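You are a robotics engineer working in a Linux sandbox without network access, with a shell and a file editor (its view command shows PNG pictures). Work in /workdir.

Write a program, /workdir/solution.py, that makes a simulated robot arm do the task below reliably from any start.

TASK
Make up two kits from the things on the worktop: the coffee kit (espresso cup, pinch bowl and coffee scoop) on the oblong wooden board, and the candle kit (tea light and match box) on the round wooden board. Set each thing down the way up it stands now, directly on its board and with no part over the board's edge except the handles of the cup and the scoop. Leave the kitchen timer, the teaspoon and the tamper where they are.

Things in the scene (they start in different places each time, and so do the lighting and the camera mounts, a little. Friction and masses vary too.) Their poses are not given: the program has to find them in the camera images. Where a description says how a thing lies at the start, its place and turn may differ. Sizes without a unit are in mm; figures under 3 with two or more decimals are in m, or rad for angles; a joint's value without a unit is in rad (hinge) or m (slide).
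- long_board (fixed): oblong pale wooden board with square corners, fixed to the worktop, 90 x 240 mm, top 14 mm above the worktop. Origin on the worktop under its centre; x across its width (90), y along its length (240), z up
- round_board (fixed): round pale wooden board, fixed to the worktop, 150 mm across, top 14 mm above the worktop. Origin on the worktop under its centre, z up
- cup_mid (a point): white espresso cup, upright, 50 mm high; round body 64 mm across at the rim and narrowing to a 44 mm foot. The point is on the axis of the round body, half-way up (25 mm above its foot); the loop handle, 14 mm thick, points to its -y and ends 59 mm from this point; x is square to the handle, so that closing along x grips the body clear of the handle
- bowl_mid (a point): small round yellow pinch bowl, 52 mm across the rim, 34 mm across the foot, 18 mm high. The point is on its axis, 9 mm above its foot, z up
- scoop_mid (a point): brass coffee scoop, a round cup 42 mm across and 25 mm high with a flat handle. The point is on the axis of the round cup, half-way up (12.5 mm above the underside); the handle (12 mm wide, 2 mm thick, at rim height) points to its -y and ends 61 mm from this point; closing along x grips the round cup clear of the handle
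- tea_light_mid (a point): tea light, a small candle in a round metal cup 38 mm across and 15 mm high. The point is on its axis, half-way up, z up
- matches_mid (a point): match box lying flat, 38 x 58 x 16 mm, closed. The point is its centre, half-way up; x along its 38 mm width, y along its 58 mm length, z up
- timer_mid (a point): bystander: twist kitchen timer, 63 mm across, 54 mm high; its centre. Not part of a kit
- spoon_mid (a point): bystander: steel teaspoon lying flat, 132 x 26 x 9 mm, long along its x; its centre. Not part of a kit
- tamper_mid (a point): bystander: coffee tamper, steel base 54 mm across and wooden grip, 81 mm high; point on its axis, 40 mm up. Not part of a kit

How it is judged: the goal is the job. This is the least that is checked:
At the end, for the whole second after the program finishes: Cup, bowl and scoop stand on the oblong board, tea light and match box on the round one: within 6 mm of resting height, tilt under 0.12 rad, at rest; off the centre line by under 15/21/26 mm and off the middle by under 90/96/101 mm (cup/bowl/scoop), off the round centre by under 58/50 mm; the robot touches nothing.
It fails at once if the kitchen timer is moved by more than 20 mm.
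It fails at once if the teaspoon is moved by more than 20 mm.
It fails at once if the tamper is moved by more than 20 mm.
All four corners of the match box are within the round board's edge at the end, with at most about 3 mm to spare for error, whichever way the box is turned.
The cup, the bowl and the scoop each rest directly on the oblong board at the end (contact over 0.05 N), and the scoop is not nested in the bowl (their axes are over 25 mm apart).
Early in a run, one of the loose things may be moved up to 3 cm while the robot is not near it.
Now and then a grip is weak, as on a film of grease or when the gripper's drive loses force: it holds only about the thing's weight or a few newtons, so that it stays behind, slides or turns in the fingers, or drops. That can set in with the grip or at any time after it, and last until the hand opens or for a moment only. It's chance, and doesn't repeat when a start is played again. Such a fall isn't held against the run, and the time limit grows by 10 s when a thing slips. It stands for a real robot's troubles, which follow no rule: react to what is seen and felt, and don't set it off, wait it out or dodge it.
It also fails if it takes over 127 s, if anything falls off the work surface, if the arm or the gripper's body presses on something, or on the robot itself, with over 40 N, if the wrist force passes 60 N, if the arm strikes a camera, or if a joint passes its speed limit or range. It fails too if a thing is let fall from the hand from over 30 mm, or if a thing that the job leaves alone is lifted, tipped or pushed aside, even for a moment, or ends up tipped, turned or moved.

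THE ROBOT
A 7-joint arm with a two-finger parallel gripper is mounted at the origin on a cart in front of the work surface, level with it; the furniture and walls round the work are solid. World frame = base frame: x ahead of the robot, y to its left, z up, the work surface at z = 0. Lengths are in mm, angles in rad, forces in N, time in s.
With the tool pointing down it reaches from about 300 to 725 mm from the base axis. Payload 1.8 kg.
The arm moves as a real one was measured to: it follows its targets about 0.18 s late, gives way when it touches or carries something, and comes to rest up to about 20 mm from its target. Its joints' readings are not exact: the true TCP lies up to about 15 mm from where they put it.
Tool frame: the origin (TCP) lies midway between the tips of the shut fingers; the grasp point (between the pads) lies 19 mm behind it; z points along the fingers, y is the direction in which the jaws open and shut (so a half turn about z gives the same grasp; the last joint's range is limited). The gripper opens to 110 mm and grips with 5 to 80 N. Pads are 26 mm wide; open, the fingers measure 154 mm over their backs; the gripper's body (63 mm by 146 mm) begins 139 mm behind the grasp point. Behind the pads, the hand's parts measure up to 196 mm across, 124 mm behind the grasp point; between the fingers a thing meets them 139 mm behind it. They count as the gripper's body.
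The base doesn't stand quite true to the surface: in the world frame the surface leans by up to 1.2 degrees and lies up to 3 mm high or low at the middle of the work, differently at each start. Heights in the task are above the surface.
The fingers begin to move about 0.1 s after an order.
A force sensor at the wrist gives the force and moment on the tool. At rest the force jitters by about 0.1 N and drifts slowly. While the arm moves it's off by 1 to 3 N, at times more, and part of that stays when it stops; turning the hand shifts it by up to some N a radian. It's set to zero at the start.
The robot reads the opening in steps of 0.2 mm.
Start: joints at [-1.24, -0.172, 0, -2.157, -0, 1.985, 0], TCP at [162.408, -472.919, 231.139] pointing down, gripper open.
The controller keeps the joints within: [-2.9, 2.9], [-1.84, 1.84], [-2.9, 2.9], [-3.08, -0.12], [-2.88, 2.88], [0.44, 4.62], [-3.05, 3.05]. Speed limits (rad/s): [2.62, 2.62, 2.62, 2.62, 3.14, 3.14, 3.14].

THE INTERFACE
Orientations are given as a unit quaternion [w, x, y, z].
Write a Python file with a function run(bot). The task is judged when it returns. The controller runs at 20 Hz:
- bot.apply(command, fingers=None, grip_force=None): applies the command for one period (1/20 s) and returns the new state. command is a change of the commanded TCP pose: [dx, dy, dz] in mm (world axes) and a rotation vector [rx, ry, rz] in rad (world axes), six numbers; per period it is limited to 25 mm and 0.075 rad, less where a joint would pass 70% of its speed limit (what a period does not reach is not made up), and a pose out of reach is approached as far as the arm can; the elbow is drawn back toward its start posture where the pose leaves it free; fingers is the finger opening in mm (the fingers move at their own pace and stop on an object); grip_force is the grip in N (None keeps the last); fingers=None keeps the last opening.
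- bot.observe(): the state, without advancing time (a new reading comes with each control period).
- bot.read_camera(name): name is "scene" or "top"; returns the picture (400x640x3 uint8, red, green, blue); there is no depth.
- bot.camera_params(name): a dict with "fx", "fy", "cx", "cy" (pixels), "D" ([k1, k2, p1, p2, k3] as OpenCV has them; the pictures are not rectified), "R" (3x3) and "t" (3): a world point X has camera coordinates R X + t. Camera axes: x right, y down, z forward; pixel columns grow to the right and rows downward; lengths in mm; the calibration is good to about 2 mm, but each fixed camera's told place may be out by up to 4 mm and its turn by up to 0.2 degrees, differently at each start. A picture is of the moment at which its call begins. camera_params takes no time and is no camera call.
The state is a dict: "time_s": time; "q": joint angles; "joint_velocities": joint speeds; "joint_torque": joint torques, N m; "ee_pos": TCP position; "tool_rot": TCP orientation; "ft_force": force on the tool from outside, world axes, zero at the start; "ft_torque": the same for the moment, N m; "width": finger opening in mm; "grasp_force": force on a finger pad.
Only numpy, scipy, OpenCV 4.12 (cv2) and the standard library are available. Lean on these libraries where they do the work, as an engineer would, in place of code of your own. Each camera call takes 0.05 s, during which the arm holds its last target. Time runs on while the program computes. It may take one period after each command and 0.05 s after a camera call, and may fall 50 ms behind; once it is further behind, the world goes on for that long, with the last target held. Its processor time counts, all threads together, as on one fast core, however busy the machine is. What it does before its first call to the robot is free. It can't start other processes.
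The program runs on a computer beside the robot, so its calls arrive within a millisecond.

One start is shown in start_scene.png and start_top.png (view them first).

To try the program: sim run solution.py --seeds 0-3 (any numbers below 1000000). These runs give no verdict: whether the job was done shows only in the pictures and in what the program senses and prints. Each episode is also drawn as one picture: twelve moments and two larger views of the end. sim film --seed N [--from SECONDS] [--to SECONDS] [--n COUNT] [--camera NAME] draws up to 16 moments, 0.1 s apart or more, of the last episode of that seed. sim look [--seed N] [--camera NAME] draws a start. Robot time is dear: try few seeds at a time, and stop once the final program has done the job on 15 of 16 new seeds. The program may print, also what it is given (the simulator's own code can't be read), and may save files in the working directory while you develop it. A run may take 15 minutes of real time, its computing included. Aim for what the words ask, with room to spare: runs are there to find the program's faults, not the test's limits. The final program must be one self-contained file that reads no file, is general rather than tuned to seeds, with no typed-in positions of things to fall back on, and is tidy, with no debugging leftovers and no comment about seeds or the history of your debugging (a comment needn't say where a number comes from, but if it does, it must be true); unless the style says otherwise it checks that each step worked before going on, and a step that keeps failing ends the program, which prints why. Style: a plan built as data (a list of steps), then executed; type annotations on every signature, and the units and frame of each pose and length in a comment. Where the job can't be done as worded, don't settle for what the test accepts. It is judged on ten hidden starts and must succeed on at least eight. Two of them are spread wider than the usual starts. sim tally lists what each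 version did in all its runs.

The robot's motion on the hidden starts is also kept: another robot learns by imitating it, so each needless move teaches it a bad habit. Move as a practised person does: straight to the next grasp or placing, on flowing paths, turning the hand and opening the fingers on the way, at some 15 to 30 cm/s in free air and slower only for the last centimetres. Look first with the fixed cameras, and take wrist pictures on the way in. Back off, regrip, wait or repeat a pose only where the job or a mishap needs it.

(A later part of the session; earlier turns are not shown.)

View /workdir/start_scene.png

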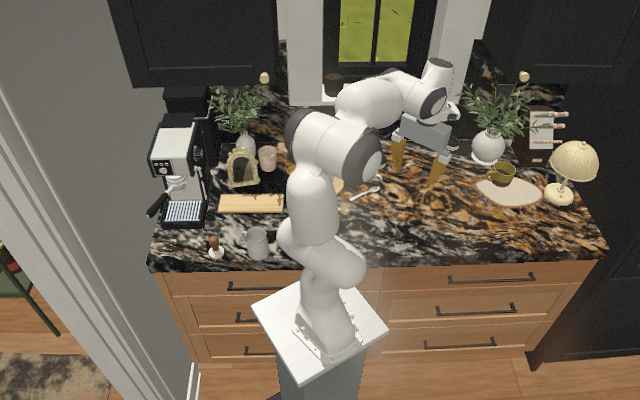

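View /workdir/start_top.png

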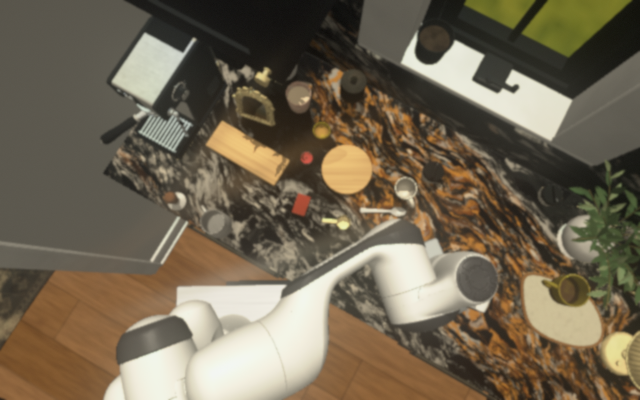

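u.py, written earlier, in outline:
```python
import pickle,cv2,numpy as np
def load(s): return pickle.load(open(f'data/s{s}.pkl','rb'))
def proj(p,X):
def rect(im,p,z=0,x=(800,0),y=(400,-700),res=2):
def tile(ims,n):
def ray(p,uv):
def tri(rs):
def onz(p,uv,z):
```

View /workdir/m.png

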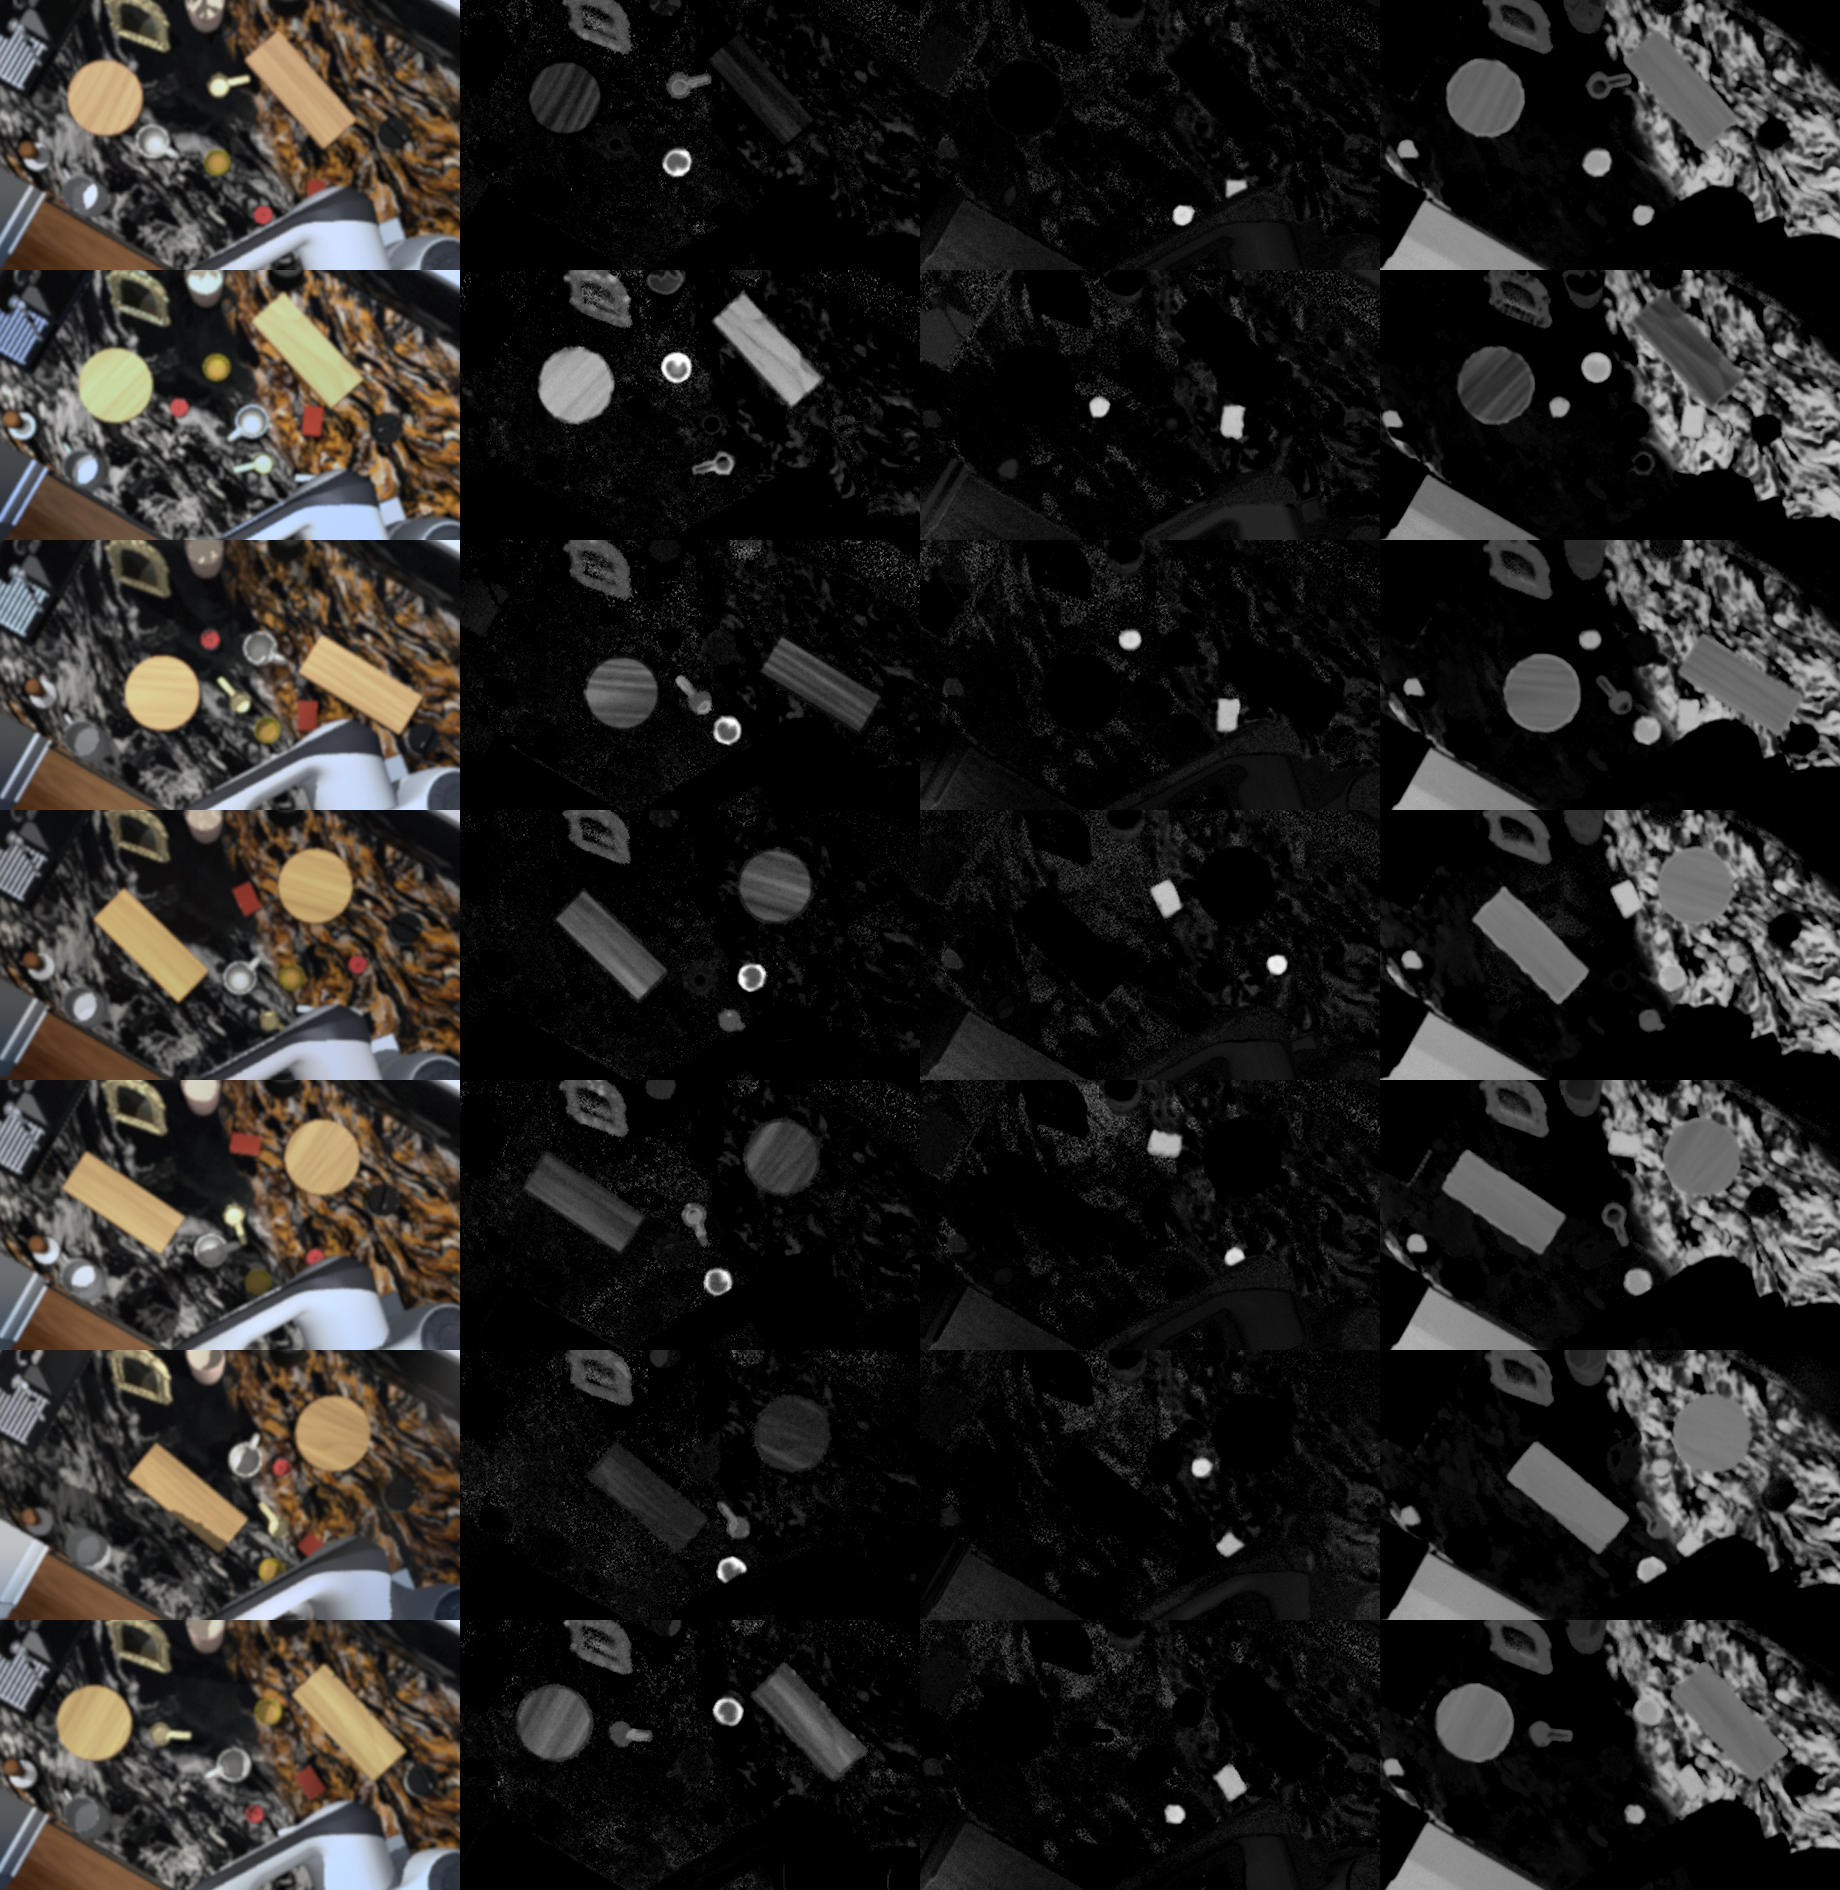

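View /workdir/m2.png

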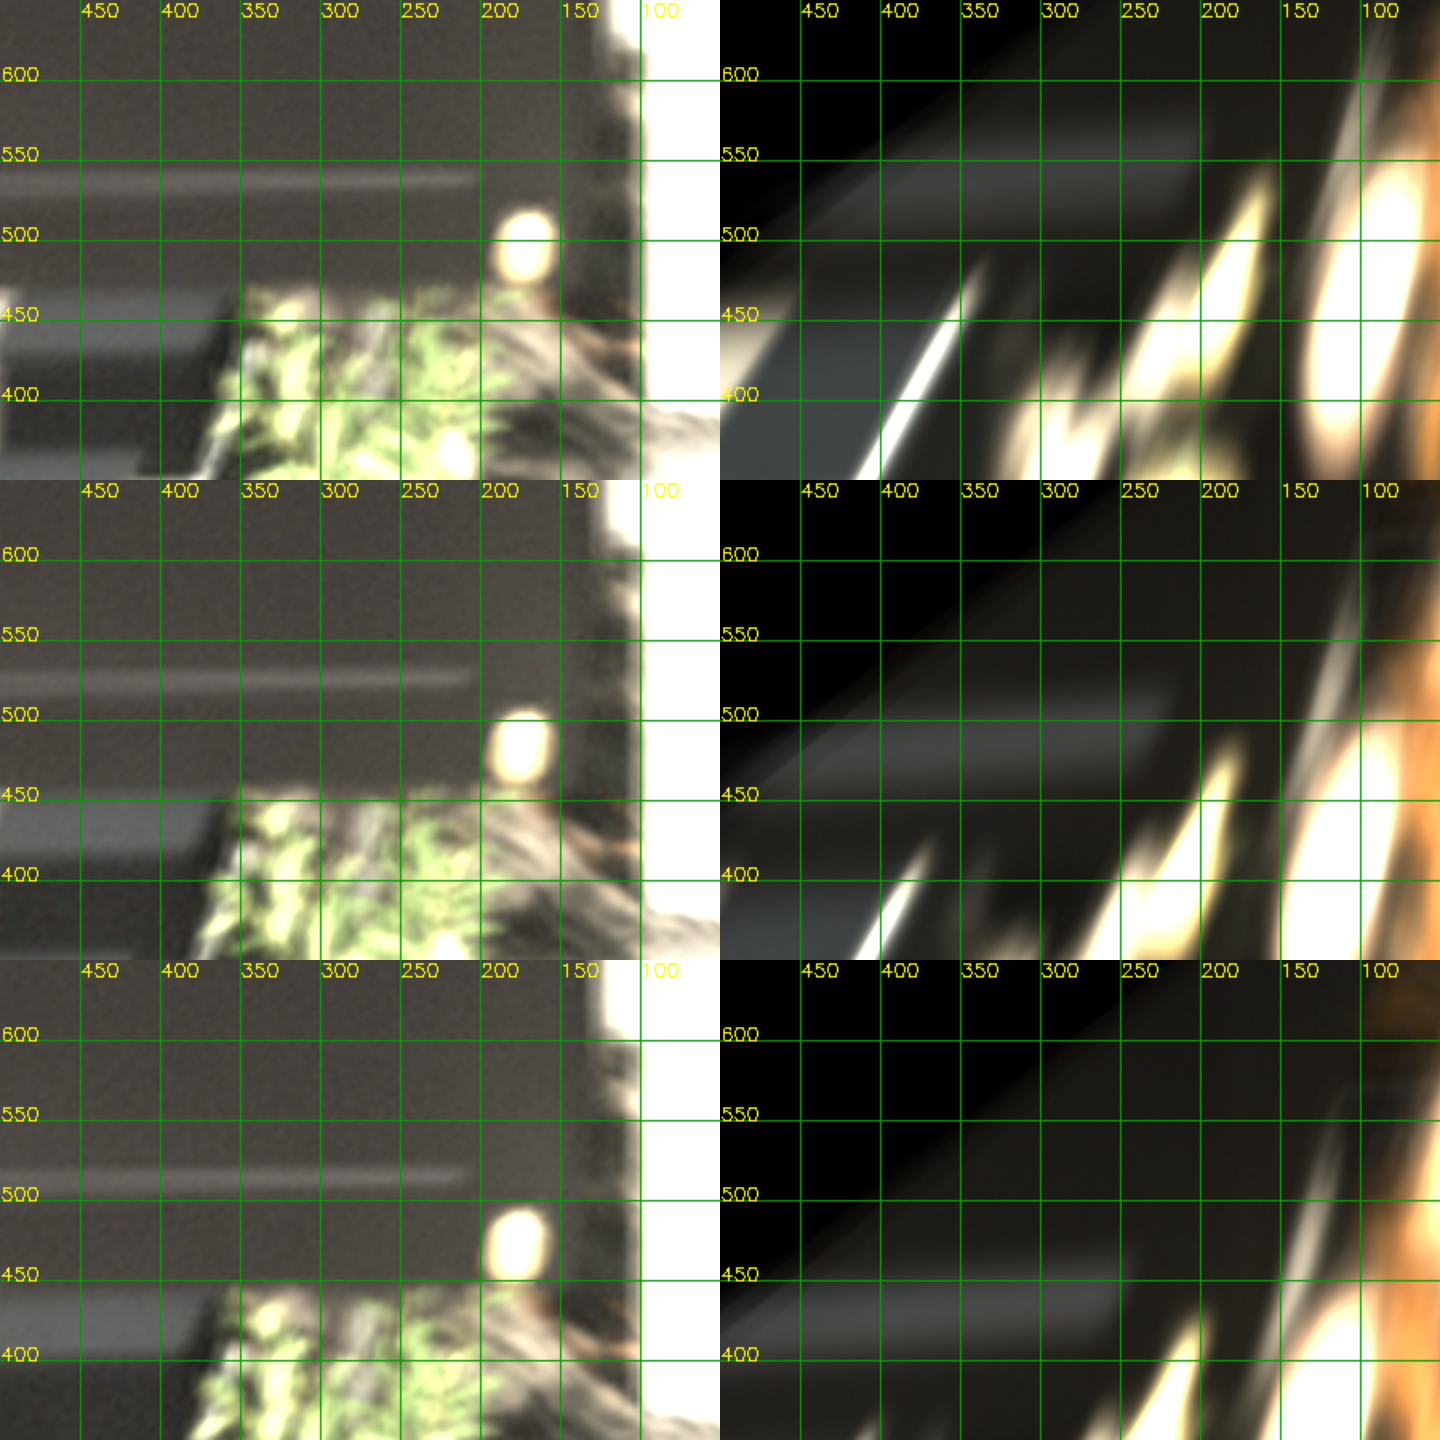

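```bash
cd /workdir; cat > ex2.py <<'E'
import numpy as np, pickle
from scipy.spatial.transform import Rotation as R, Slerp
def down(yaw,tilt=0,az=0): return R.from_rotvec(tilt*np.array([np.sin(az),-np.cos(az),0]))*R.from_euler('z',yaw)*R.from_euler('x',np.pi)
def run(bot):
    log=[];shots=[]
    P=np.array([162.408,-472.919,231.139]); Q=down(-1.24)
    def shot():
        shots.append(dict(state=bot.observe(),top=bot.read_camera('top'),scene=bot.read_camera('scene'),P=P.copy()))
    def step(q,r,w=None,tag=''):
        nonlocal P,Q
        st=bot.apply(np.r_[q-P,(r*Q.inv()).as_rotvec()],fingers=w);P=q;Q=r;log.append((P.copy(),Q.as_quat(),st,tag));return st
    def move(p,r,w,look=True):
        p=np.array(p,float);n=int(max(np.linalg.norm(p-P)/9,(r*Q.inv()).magnitude()/.035,10));P0=P.copy();sl=Slerp([0,1],R.concatenate([Q,r]))
        for i in range(1,n+(10 if look else 1)):
            s=min(1,i/n);s=s*s*(3-2*s);st=step(P0+(p-P0)*s,sl(s),w)
        if look: shot()
    def touch():
        f0=bot.observe()['ft_force'][2]
        for i in range(80):
            st=step(P-[0,0,1.5],Q,tag='t')
            if st['ft_force'][2]-f0>4:break
        for i in range(8): st=step(P,Q,tag='t')
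        print('touch',st['ee_pos'].round(1),P.round(1),st['ft_force'].round(1));shot()
        move(P+[0,0,85],Q,None,False)
    shot()
    move((190,-400,30),down(-1.2),70);touch()
    move((450,-290,80),down(-.6),70,False);move((450,-290,30),down(-.6),70);touch()
    move((560,-390,80),down(-.6),40,False);move((560,-390,45),down(-.6),40);touch()
    move((330,-130,90),down(-.4),70,False);move((330,-130,30),down(-.4),70);touch()
    move((440,-80,90),down(-.2),70,False)
    move((520,10,80),down(0),70,False);move((520,10,45),down(0),70);touch()
    move((520,10,60),down(-1),70);move((520,10,60),down(1),70)
    move((400,-250,250),down(-.5),110,False)
    move((480,-380,400),down(-.67,.7,-.67),110)
    move((520,-410,650),down(-.67,1.5,-.67),110)
    move((520,-410,650),down(-.67,1.5,-.67),40)
    move((520,-410,650),down(.9,1.5,-.67),40)
    pickle.dump(dict(log=log,shots=shots,top_p=bot.camera_params('top'),scene_p=bot.camera_params('scene')),open('/workdir/data/ex2.pkl','wb'))
E
sim run ex2.py --seeds 0; python3 - <<'E'
from u import *
d=pickle.load(open('data/ex2.pkl','rb'))
ims=[]
for k in (-3,-2,-1):
    s=d['shots'][k];T=fk(s['state']['q'])[-1];print(s['state']['q'].round(2),s['state']['width'],np.linalg.inv(T)@np.r_[-d['top_p']['R'].T@d['top_p']['t'],1])
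    Y,Z=np.meshgrid(np.arange(-120,120,.4),np.arange(-470,30,.4))
    uv=proj(d['top_p'],np.stack([0*Y,Y,Z] if k<-1 else [Y,0*Y,Z],-1)@T[:3,:3].T+T[:3,3]).astype(np.float32)
    im=cv2.remap(s['top'],uv[...,0],uv[...,1],cv2.INTER_CUBIC)[...,::-1].copy()
    for y in range(-100,101,20):
        for z in range(-460,1,20): cv2.circle(im,(int((y+120)/.4),int((z+470)/.4)),2 if y%100 or z%100 else 4,(0,255,0),-1)
    ims.append(im)
cv2.imwrite('m.png',tile(ims,3))
n=0
for P,Q,st,tag in d['log']:
    if tag and n<75: n+=1;print('%.2f'%st['time_s'],P[2].round(1),(st['ee_pos']-P*[1,1,0]).round(1),st['ft_force'].round(1))
E
```

View /workdir/m.png

```text
seed 0: ran (37.77 s, 0.07 s of it while the program computed)
  peaks (forces smoothed over 0.04 s; joint_speed as a share of its limit): {'wrist_N': 14.34, 'joint_speed': 0.41}
  printed:
    touch [ 187.4 -398.9    4.6] [ 190.  -400.    -1.5] [-1.6  3.3  9.5]
    touch [ 446.4 -287.5    6.3] [ 450. -290.    0.] [-4.2  1.9  9.5]
    touch [ 553.4 -387.9   20.8] [ 560.  -390.    16.5] [-4.5  1.2  5.5]
    touch [ 327.1 -130.7    6.7] [ 330.  -130.    -1.5] [-8.2  1.  13.5]
    touch [514.6  11.1  23.5] [520.  10.  18.] [-6.5 -1.3  8.5]
seed 0 drawn, picture: /workdir/pics/film_46_0.png
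1 run
[-0.68 -0.51 -0.01 -2.46 -0.07  3.42  0.05] 109.98 [ 666.40558555  110.68019163 -453.28886686    1.        ]
[-0.68 -0.51 -0.   -2.46 -0.07  3.42  0.05] 39.96 [ 667.06650828  106.57800514 -453.01947134    1.        ]
[-0.85 -0.51  0.04 -2.43 -0.48  3.44 -1.09] 39.96 [ -92.47164387  669.31897215 -447.82249044    1.        ]
1.85 28.5 [-5.1  1.8 25.7] [-0.   0.4 -0.2]
1.90 27.0 [-5.1  1.8 25.7] [-0.1  0.4 -0.2]
1.95 25.5 [-5.   1.7 25.7] [ 0.1  0.4 -0.2]
2.00 24.0 [-4.9  1.5 25.8] [-0.1  0.3 -0.2]
2.05 22.5 [-4.7  1.2 25.9] [ 0.1  0.4 -0.3]
2.10 21.0 [-4.4  0.9 25.8] [-0.3  0.3 -0. ]
2.15 19.5 [-4.2  0.7 25.5] [-0.4  0.5 -0.4]
2.20 18.0 [-4.   0.6 24.8] [-0.6  0.2 -0. ]
2.25 16.5 [-3.8  0.5 23.8] [-0.3  0.3  0.2]
2.30 15.0 [-3.7  0.6 22.5] [-0.6  0.8  0.3]
2.35 13.5 [-3.6  0.8 21. ] [-0.3  0.2 -0.3]
2.40 12.0 [-3.5  0.9 19.4] [-0.4  0.2 -0.6]
2.45 10.5 [-3.4  1.1 17.7] [-0.4  0.6 -0.3]
2.50 9.0 [-3.3  1.2 15.9] [-0.5  0.  -0.4]
2.55 7.5 [-3.2  1.3 14.2] [-0.3  0.1 -0.2]
2.60 6.0 [-3.1  1.4 12.6] [-0.3 -0.2 -0.1]
2.65 4.5 [-3.   1.4 11. ] [ 0.1  0.1 -0.1]
2.70 3.0 [-2.9  1.4  9.4] [-0.3  0.4 -0.5]
2.75 1.5 [-2.8  1.4  7.9] [-0.1  0.4 -0.5]
2.80 0.0 [-2.8  1.4  6.3] [ 0.   0.1 -0.5]
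2.85 -1.5 [-2.7  1.4  4.9] [-0.6  0.5  4.4]
2.90 -1.5 [-2.7  1.2  4.4] [-1.6  3.6 12.2]
2.95 -1.5 [-2.6  1.1  4.6] [-1.7  3.3  9.5]
3.00 -1.5 [-2.6  1.1  4.6] [-1.7  3.1  9.5]
3.05 -1.5 [-2.6  1.1  4.6] [-1.6  3.4  9.4]
3.10 -1.5 [-2.6  1.1  4.6] [-1.6  3.5  9.4]
3.15 -1.5 [-2.6  1.1  4.6] [-1.5  3.4  9.2]
3.20 -1.5 [-2.6  1.1  4.6] [-1.7  3.3  9.4]
3.25 -1.5 [-2.6  1.1  4.6] [-1.6  3.3  9.5]
6.50 28.5 [-5.2  4.6 24. ] [-2.3 -0.1 -0.1]
6.55 27.0 [-5.2  4.7 24. ] [-2.3 -0.3  0. ]
6.60 25.5 [-5.2  4.5 24. ] [-2.3 -0.3  0.1]
6.65 24.0 [-5.1  4.4 24. ] [-2.1 -0.2 -0. ]
6.70 22.5 [-5.   4.1 24. ] [-1.9 -0.   0.1]
6.75 21.0 [-4.9  3.8 24. ] [-2.3 -0.   0.2]
6.80 19.5 [-4.8  3.4 23.8] [-2.6 -0.1  0.1]
6.85 18.0 [-4.6  3.2 23.3] [-2.1 -0.1  0.3]
6.90 16.5 [-4.4  3.  22.5] [-2.7 -0.   0.9]
6.95 15.0 [-4.3  2.9 21.4] [-2.6 -0.1  0.6]
7.00 13.5 [-4.2  2.8 20.1] [-2.6 -0.   0.2]
7.05 12.0 [-4.1  2.7 18.5] [-2.5 -0.6  0.3]
7.10 10.5 [-4.   2.7 16.8] [-2.4  0.1  0.5]
7.15 9.0 [-3.9  2.7 15.1] [-2.3  0.3  0.7]
7.20 7.5 [-3.9  2.7 13.3] [-2.5  0.1  0.1]
7.25 6.0 [-3.8  2.6 11.6] [-2.4  0.1 -0.7]
7.30 4.5 [-3.8  2.6  9.9] [-2.3 -0.4 -0.3]
7.35 3.0 [-3.8  2.6  8.3] [-2.  -0.4  0.2]
7.40 1.5 [-3.7  2.5  6.8] [-2.8  0.3  3.3]
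7.45 0.0 [-3.6  2.5  6.3] [-5.1  2.2 10.2]
7.50 0.0 [-3.5  2.4  6.5] [-4.8  1.3  7.6]
7.55 0.0 [-3.5  2.4  6.5] [-4.6  2.   7.8]
7.60 0.0 [-3.5  2.4  6.4] [-4.6  1.7  8. ]
7.65 0.0 [-3.6  2.5  6.4] [-4.6  1.7  8.4]
7.70 0.0 [-3.5  2.4  6.4] [-4.4  1.9  8.6]
7.75 0.0 [-3.6  2.5  6.3] [-4.5  1.9  8.9]
7.80 0.0 [-3.6  2.5  6.3] [-4.2  2.1  9.2]
7.85 0.0 [-3.6  2.5  6.3] [-4.2  1.9  9.5]
10.35 43.5 [-7.5  3.4 40.8] [-2.3 -0.5 -0. ]
10.40 42.0 [-7.5  3.4 40.9] [-2.4 -0.3  0.1]
10.45 40.5 [-7.5  3.4 40.8] [-2.4 -0.2 -0.1]
10.50 39.0 [-7.6  3.4 40.7] [-2.3 -0.3  0.3]
10.55 37.5 [-7.6  3.4 40.4] [-2.3 -0.3  0.4]
10.60 36.0 [-7.6  3.3 39.8] [-2.2 -0.4  0.4]
10.65 34.5 [-7.5  3.2 38.9] [-2.1 -0.6  0.7]
10.70 33.0 [-7.4  3.1 37.7] [-1.8 -0.5  0.8]
10.75 31.5 [-7.3  3.  36.3] [-2.5 -0.6  0.7]
10.80 30.0 [-7.3  2.9 34.6] [-2.9 -0.8  0.4]
10.85 28.5 [-7.2  2.8 32.9] [-2.7 -0.5 -0.1]
10.90 27.0 [-7.1  2.7 31.1] [-2.  -0.4  0. ]
10.95 25.5 [-7.1  2.6 29.4] [-1.9 -0.4 -0.3]
11.00 24.0 [-7.   2.5 27.7] [-2.1 -0.3 -0.5]
11.05 22.5 [-6.9  2.5 26. ] [-1.7 -0.1 -0.1]
11.10 21.0 [-6.9  2.4 24.4] [-2.5 -0.8 -0.5]
11.15 19.5 [-6.8  2.3 22.9] [-2.9 -0.2 -0.4]
11.20 18.0 [-6.7  2.2 21.5] [-3.   0.2 -0.2]
```

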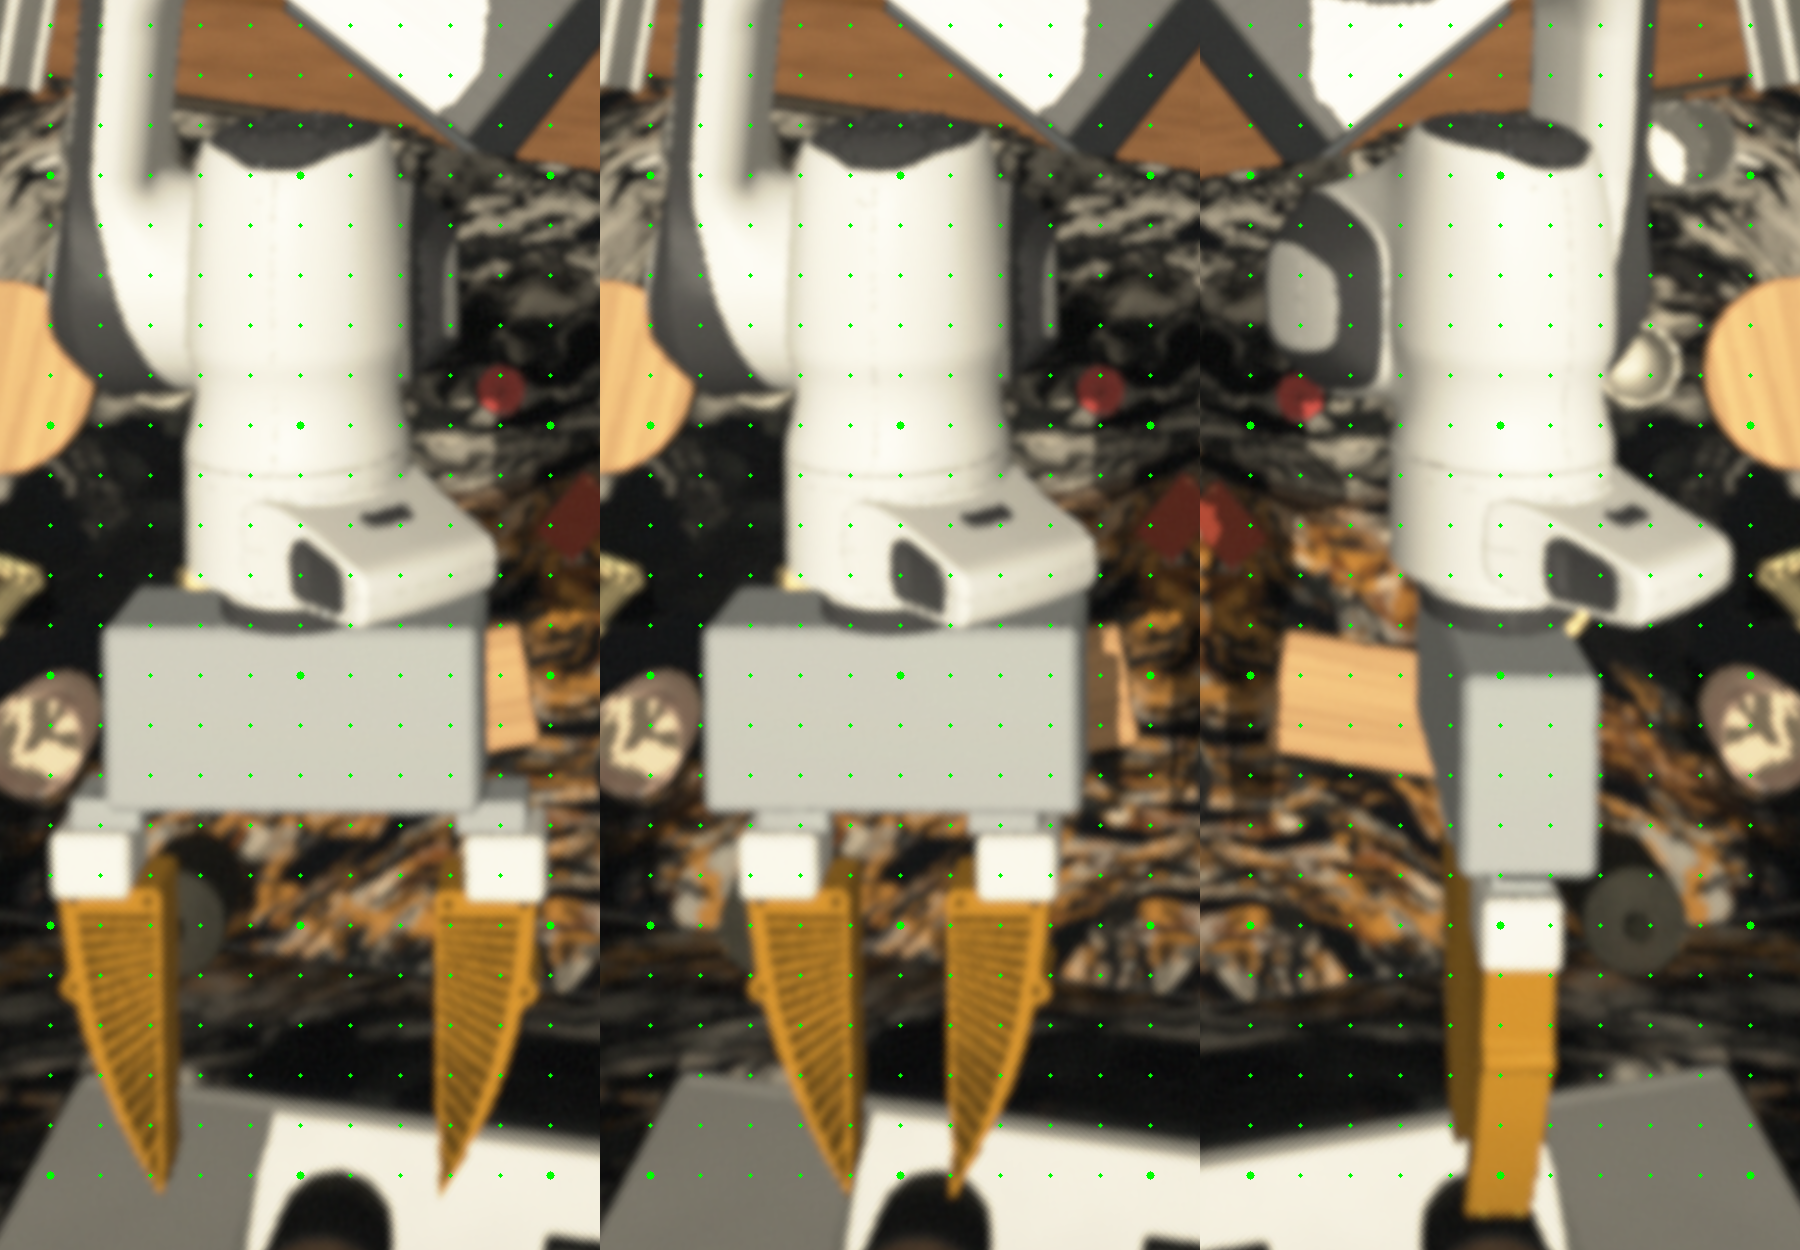

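```bash
cd /workdir; cat > ident.py <<'E'
from u import *
from scipy.spatial.transform import Rotation as R
from scipy.optimize import least_squares
def jac(q):
    F=fk(q);p=F[-1][:3,3]
    return np.array([np.r_[np.cross(T[:3,2],p-T[:3,3]),T[:3,2]] for T in F[:7]]).T
if __name__=='__main__':
  d=pickle.load(open('data/ex2.pkl','rb'));d1=pickle.load(open('data/ex1.pkl','rb'))
  L=[(P,R.from_quat(Q),st) for P,Q,st,t in d['log']][:520]+[(P,R.from_euler('z',y)*R.from_euler('x',np.pi),st) for P,y,st in d1['log']]
  E=[];V=[];Qs=[];F=[]
  for P,Q,st in L:
    e=np.r_[P-st['ee_pos'],(Q*R.from_quat(st['tool_rot'],scalar_first=True).inv()).as_rotvec()]
    E.append(np.linalg.pinv(jac(st['q']))@e);V.append(st['joint_velocities']);Qs.append(st['q']);F.append(st['ft_force'])
  E=np.array(E);V=np.array(V);Qs=np.array(Qs);F=np.array(F)
  ims=[]
  for j in range(7):
    im=np.full((240,1800,3),255,np.uint8)
    for v in (-.02,-.01,0,.01,.02): cv2.line(im,(0,int(120-v*4000)),(1800,int(120-v*4000)),(200,200,200))
    for y,c in ((E[:,j],(255,0,0)),(V[:,j]*.15,(0,0,255))):
        cv2.polylines(im,[np.c_[np.arange(450)*4,120-y[:450]*4000].astype(np.int32)],False,c)
    ims.append(im)
    k=np.arange(4,len(V));k=k[(abs(V[k,j])>.02)&(F[k,2]<2)]
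    A=np.c_[V[k,j],np.sign(V[k,j]),(V[k,j]-V[k-1,j])/.05,np.ones(len(k))]
    C=Qs+E
    for dl in (0,1,2):
        b=C[k-dl,j]-Qs[k,j]
        r=least_squares(lambda x:A@x-b,np.zeros(4),loss='soft_l1',f_scale=.001);print(j,dl,r.x.round(4),np.median(abs(r.fun)).round(4))
  cv2.imwrite('m.png',np.vstack(ims))
E
python3 ident.py
```

View /workdir/m.png

```text
0 0 [ 0.1653  0.0032  0.0144 -0.0055] 0.0042
0 1 [ 0.123   0.0028  0.0112 -0.0057] 0.0035
0 2 [ 0.079   0.0024  0.007  -0.0061] 0.003
1 0 [ 0.2165  0.0196  0.0304 -0.0168] 0.0089
1 1 [ 0.1908  0.015   0.0221 -0.014 ] 0.0067
1 2 [ 0.159   0.0114  0.0134 -0.012 ] 0.0062
2 0 [0.179  0.0005 0.0099 0.0062] 0.0027
2 1 [0.1373 0.0005 0.0058 0.0066] 0.0027
2 2 [0.0901 0.0005 0.0025 0.0067] 0.0027
3 0 [ 2.472e-01  1.190e-02  2.020e-02 -1.000e-04] 0.0133
3 1 [ 0.2143  0.0084  0.0127 -0.001 ] 0.0113
3 2 [ 0.1748  0.0057  0.0048 -0.0007] 0.0088
4 0 [1.774e-01 1.540e-02 3.400e-03 1.000e-04] 0.0024
4 1 [ 1.384e-01  1.490e-02 -4.300e-03  1.000e-04] 0.0027
4 2 [ 0.0897  0.0147 -0.0095  0.    ] 0.0026
5 0 [ 0.1551  0.0317  0.0138 -0.0083] 0.0054
5 1 [ 0.1165  0.031   0.0085 -0.009 ] 0.0039
5 2 [ 0.0776  0.0296  0.0037 -0.0099] 0.004
6 0 [0.1853 0.0189 0.012  0.0004] 0.0038
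6 1 [0.1386 0.0177 0.0052 0.001 ] 0.0032
6 2 [ 0.0908  0.0163 -0.      0.0012] 0.0032
```

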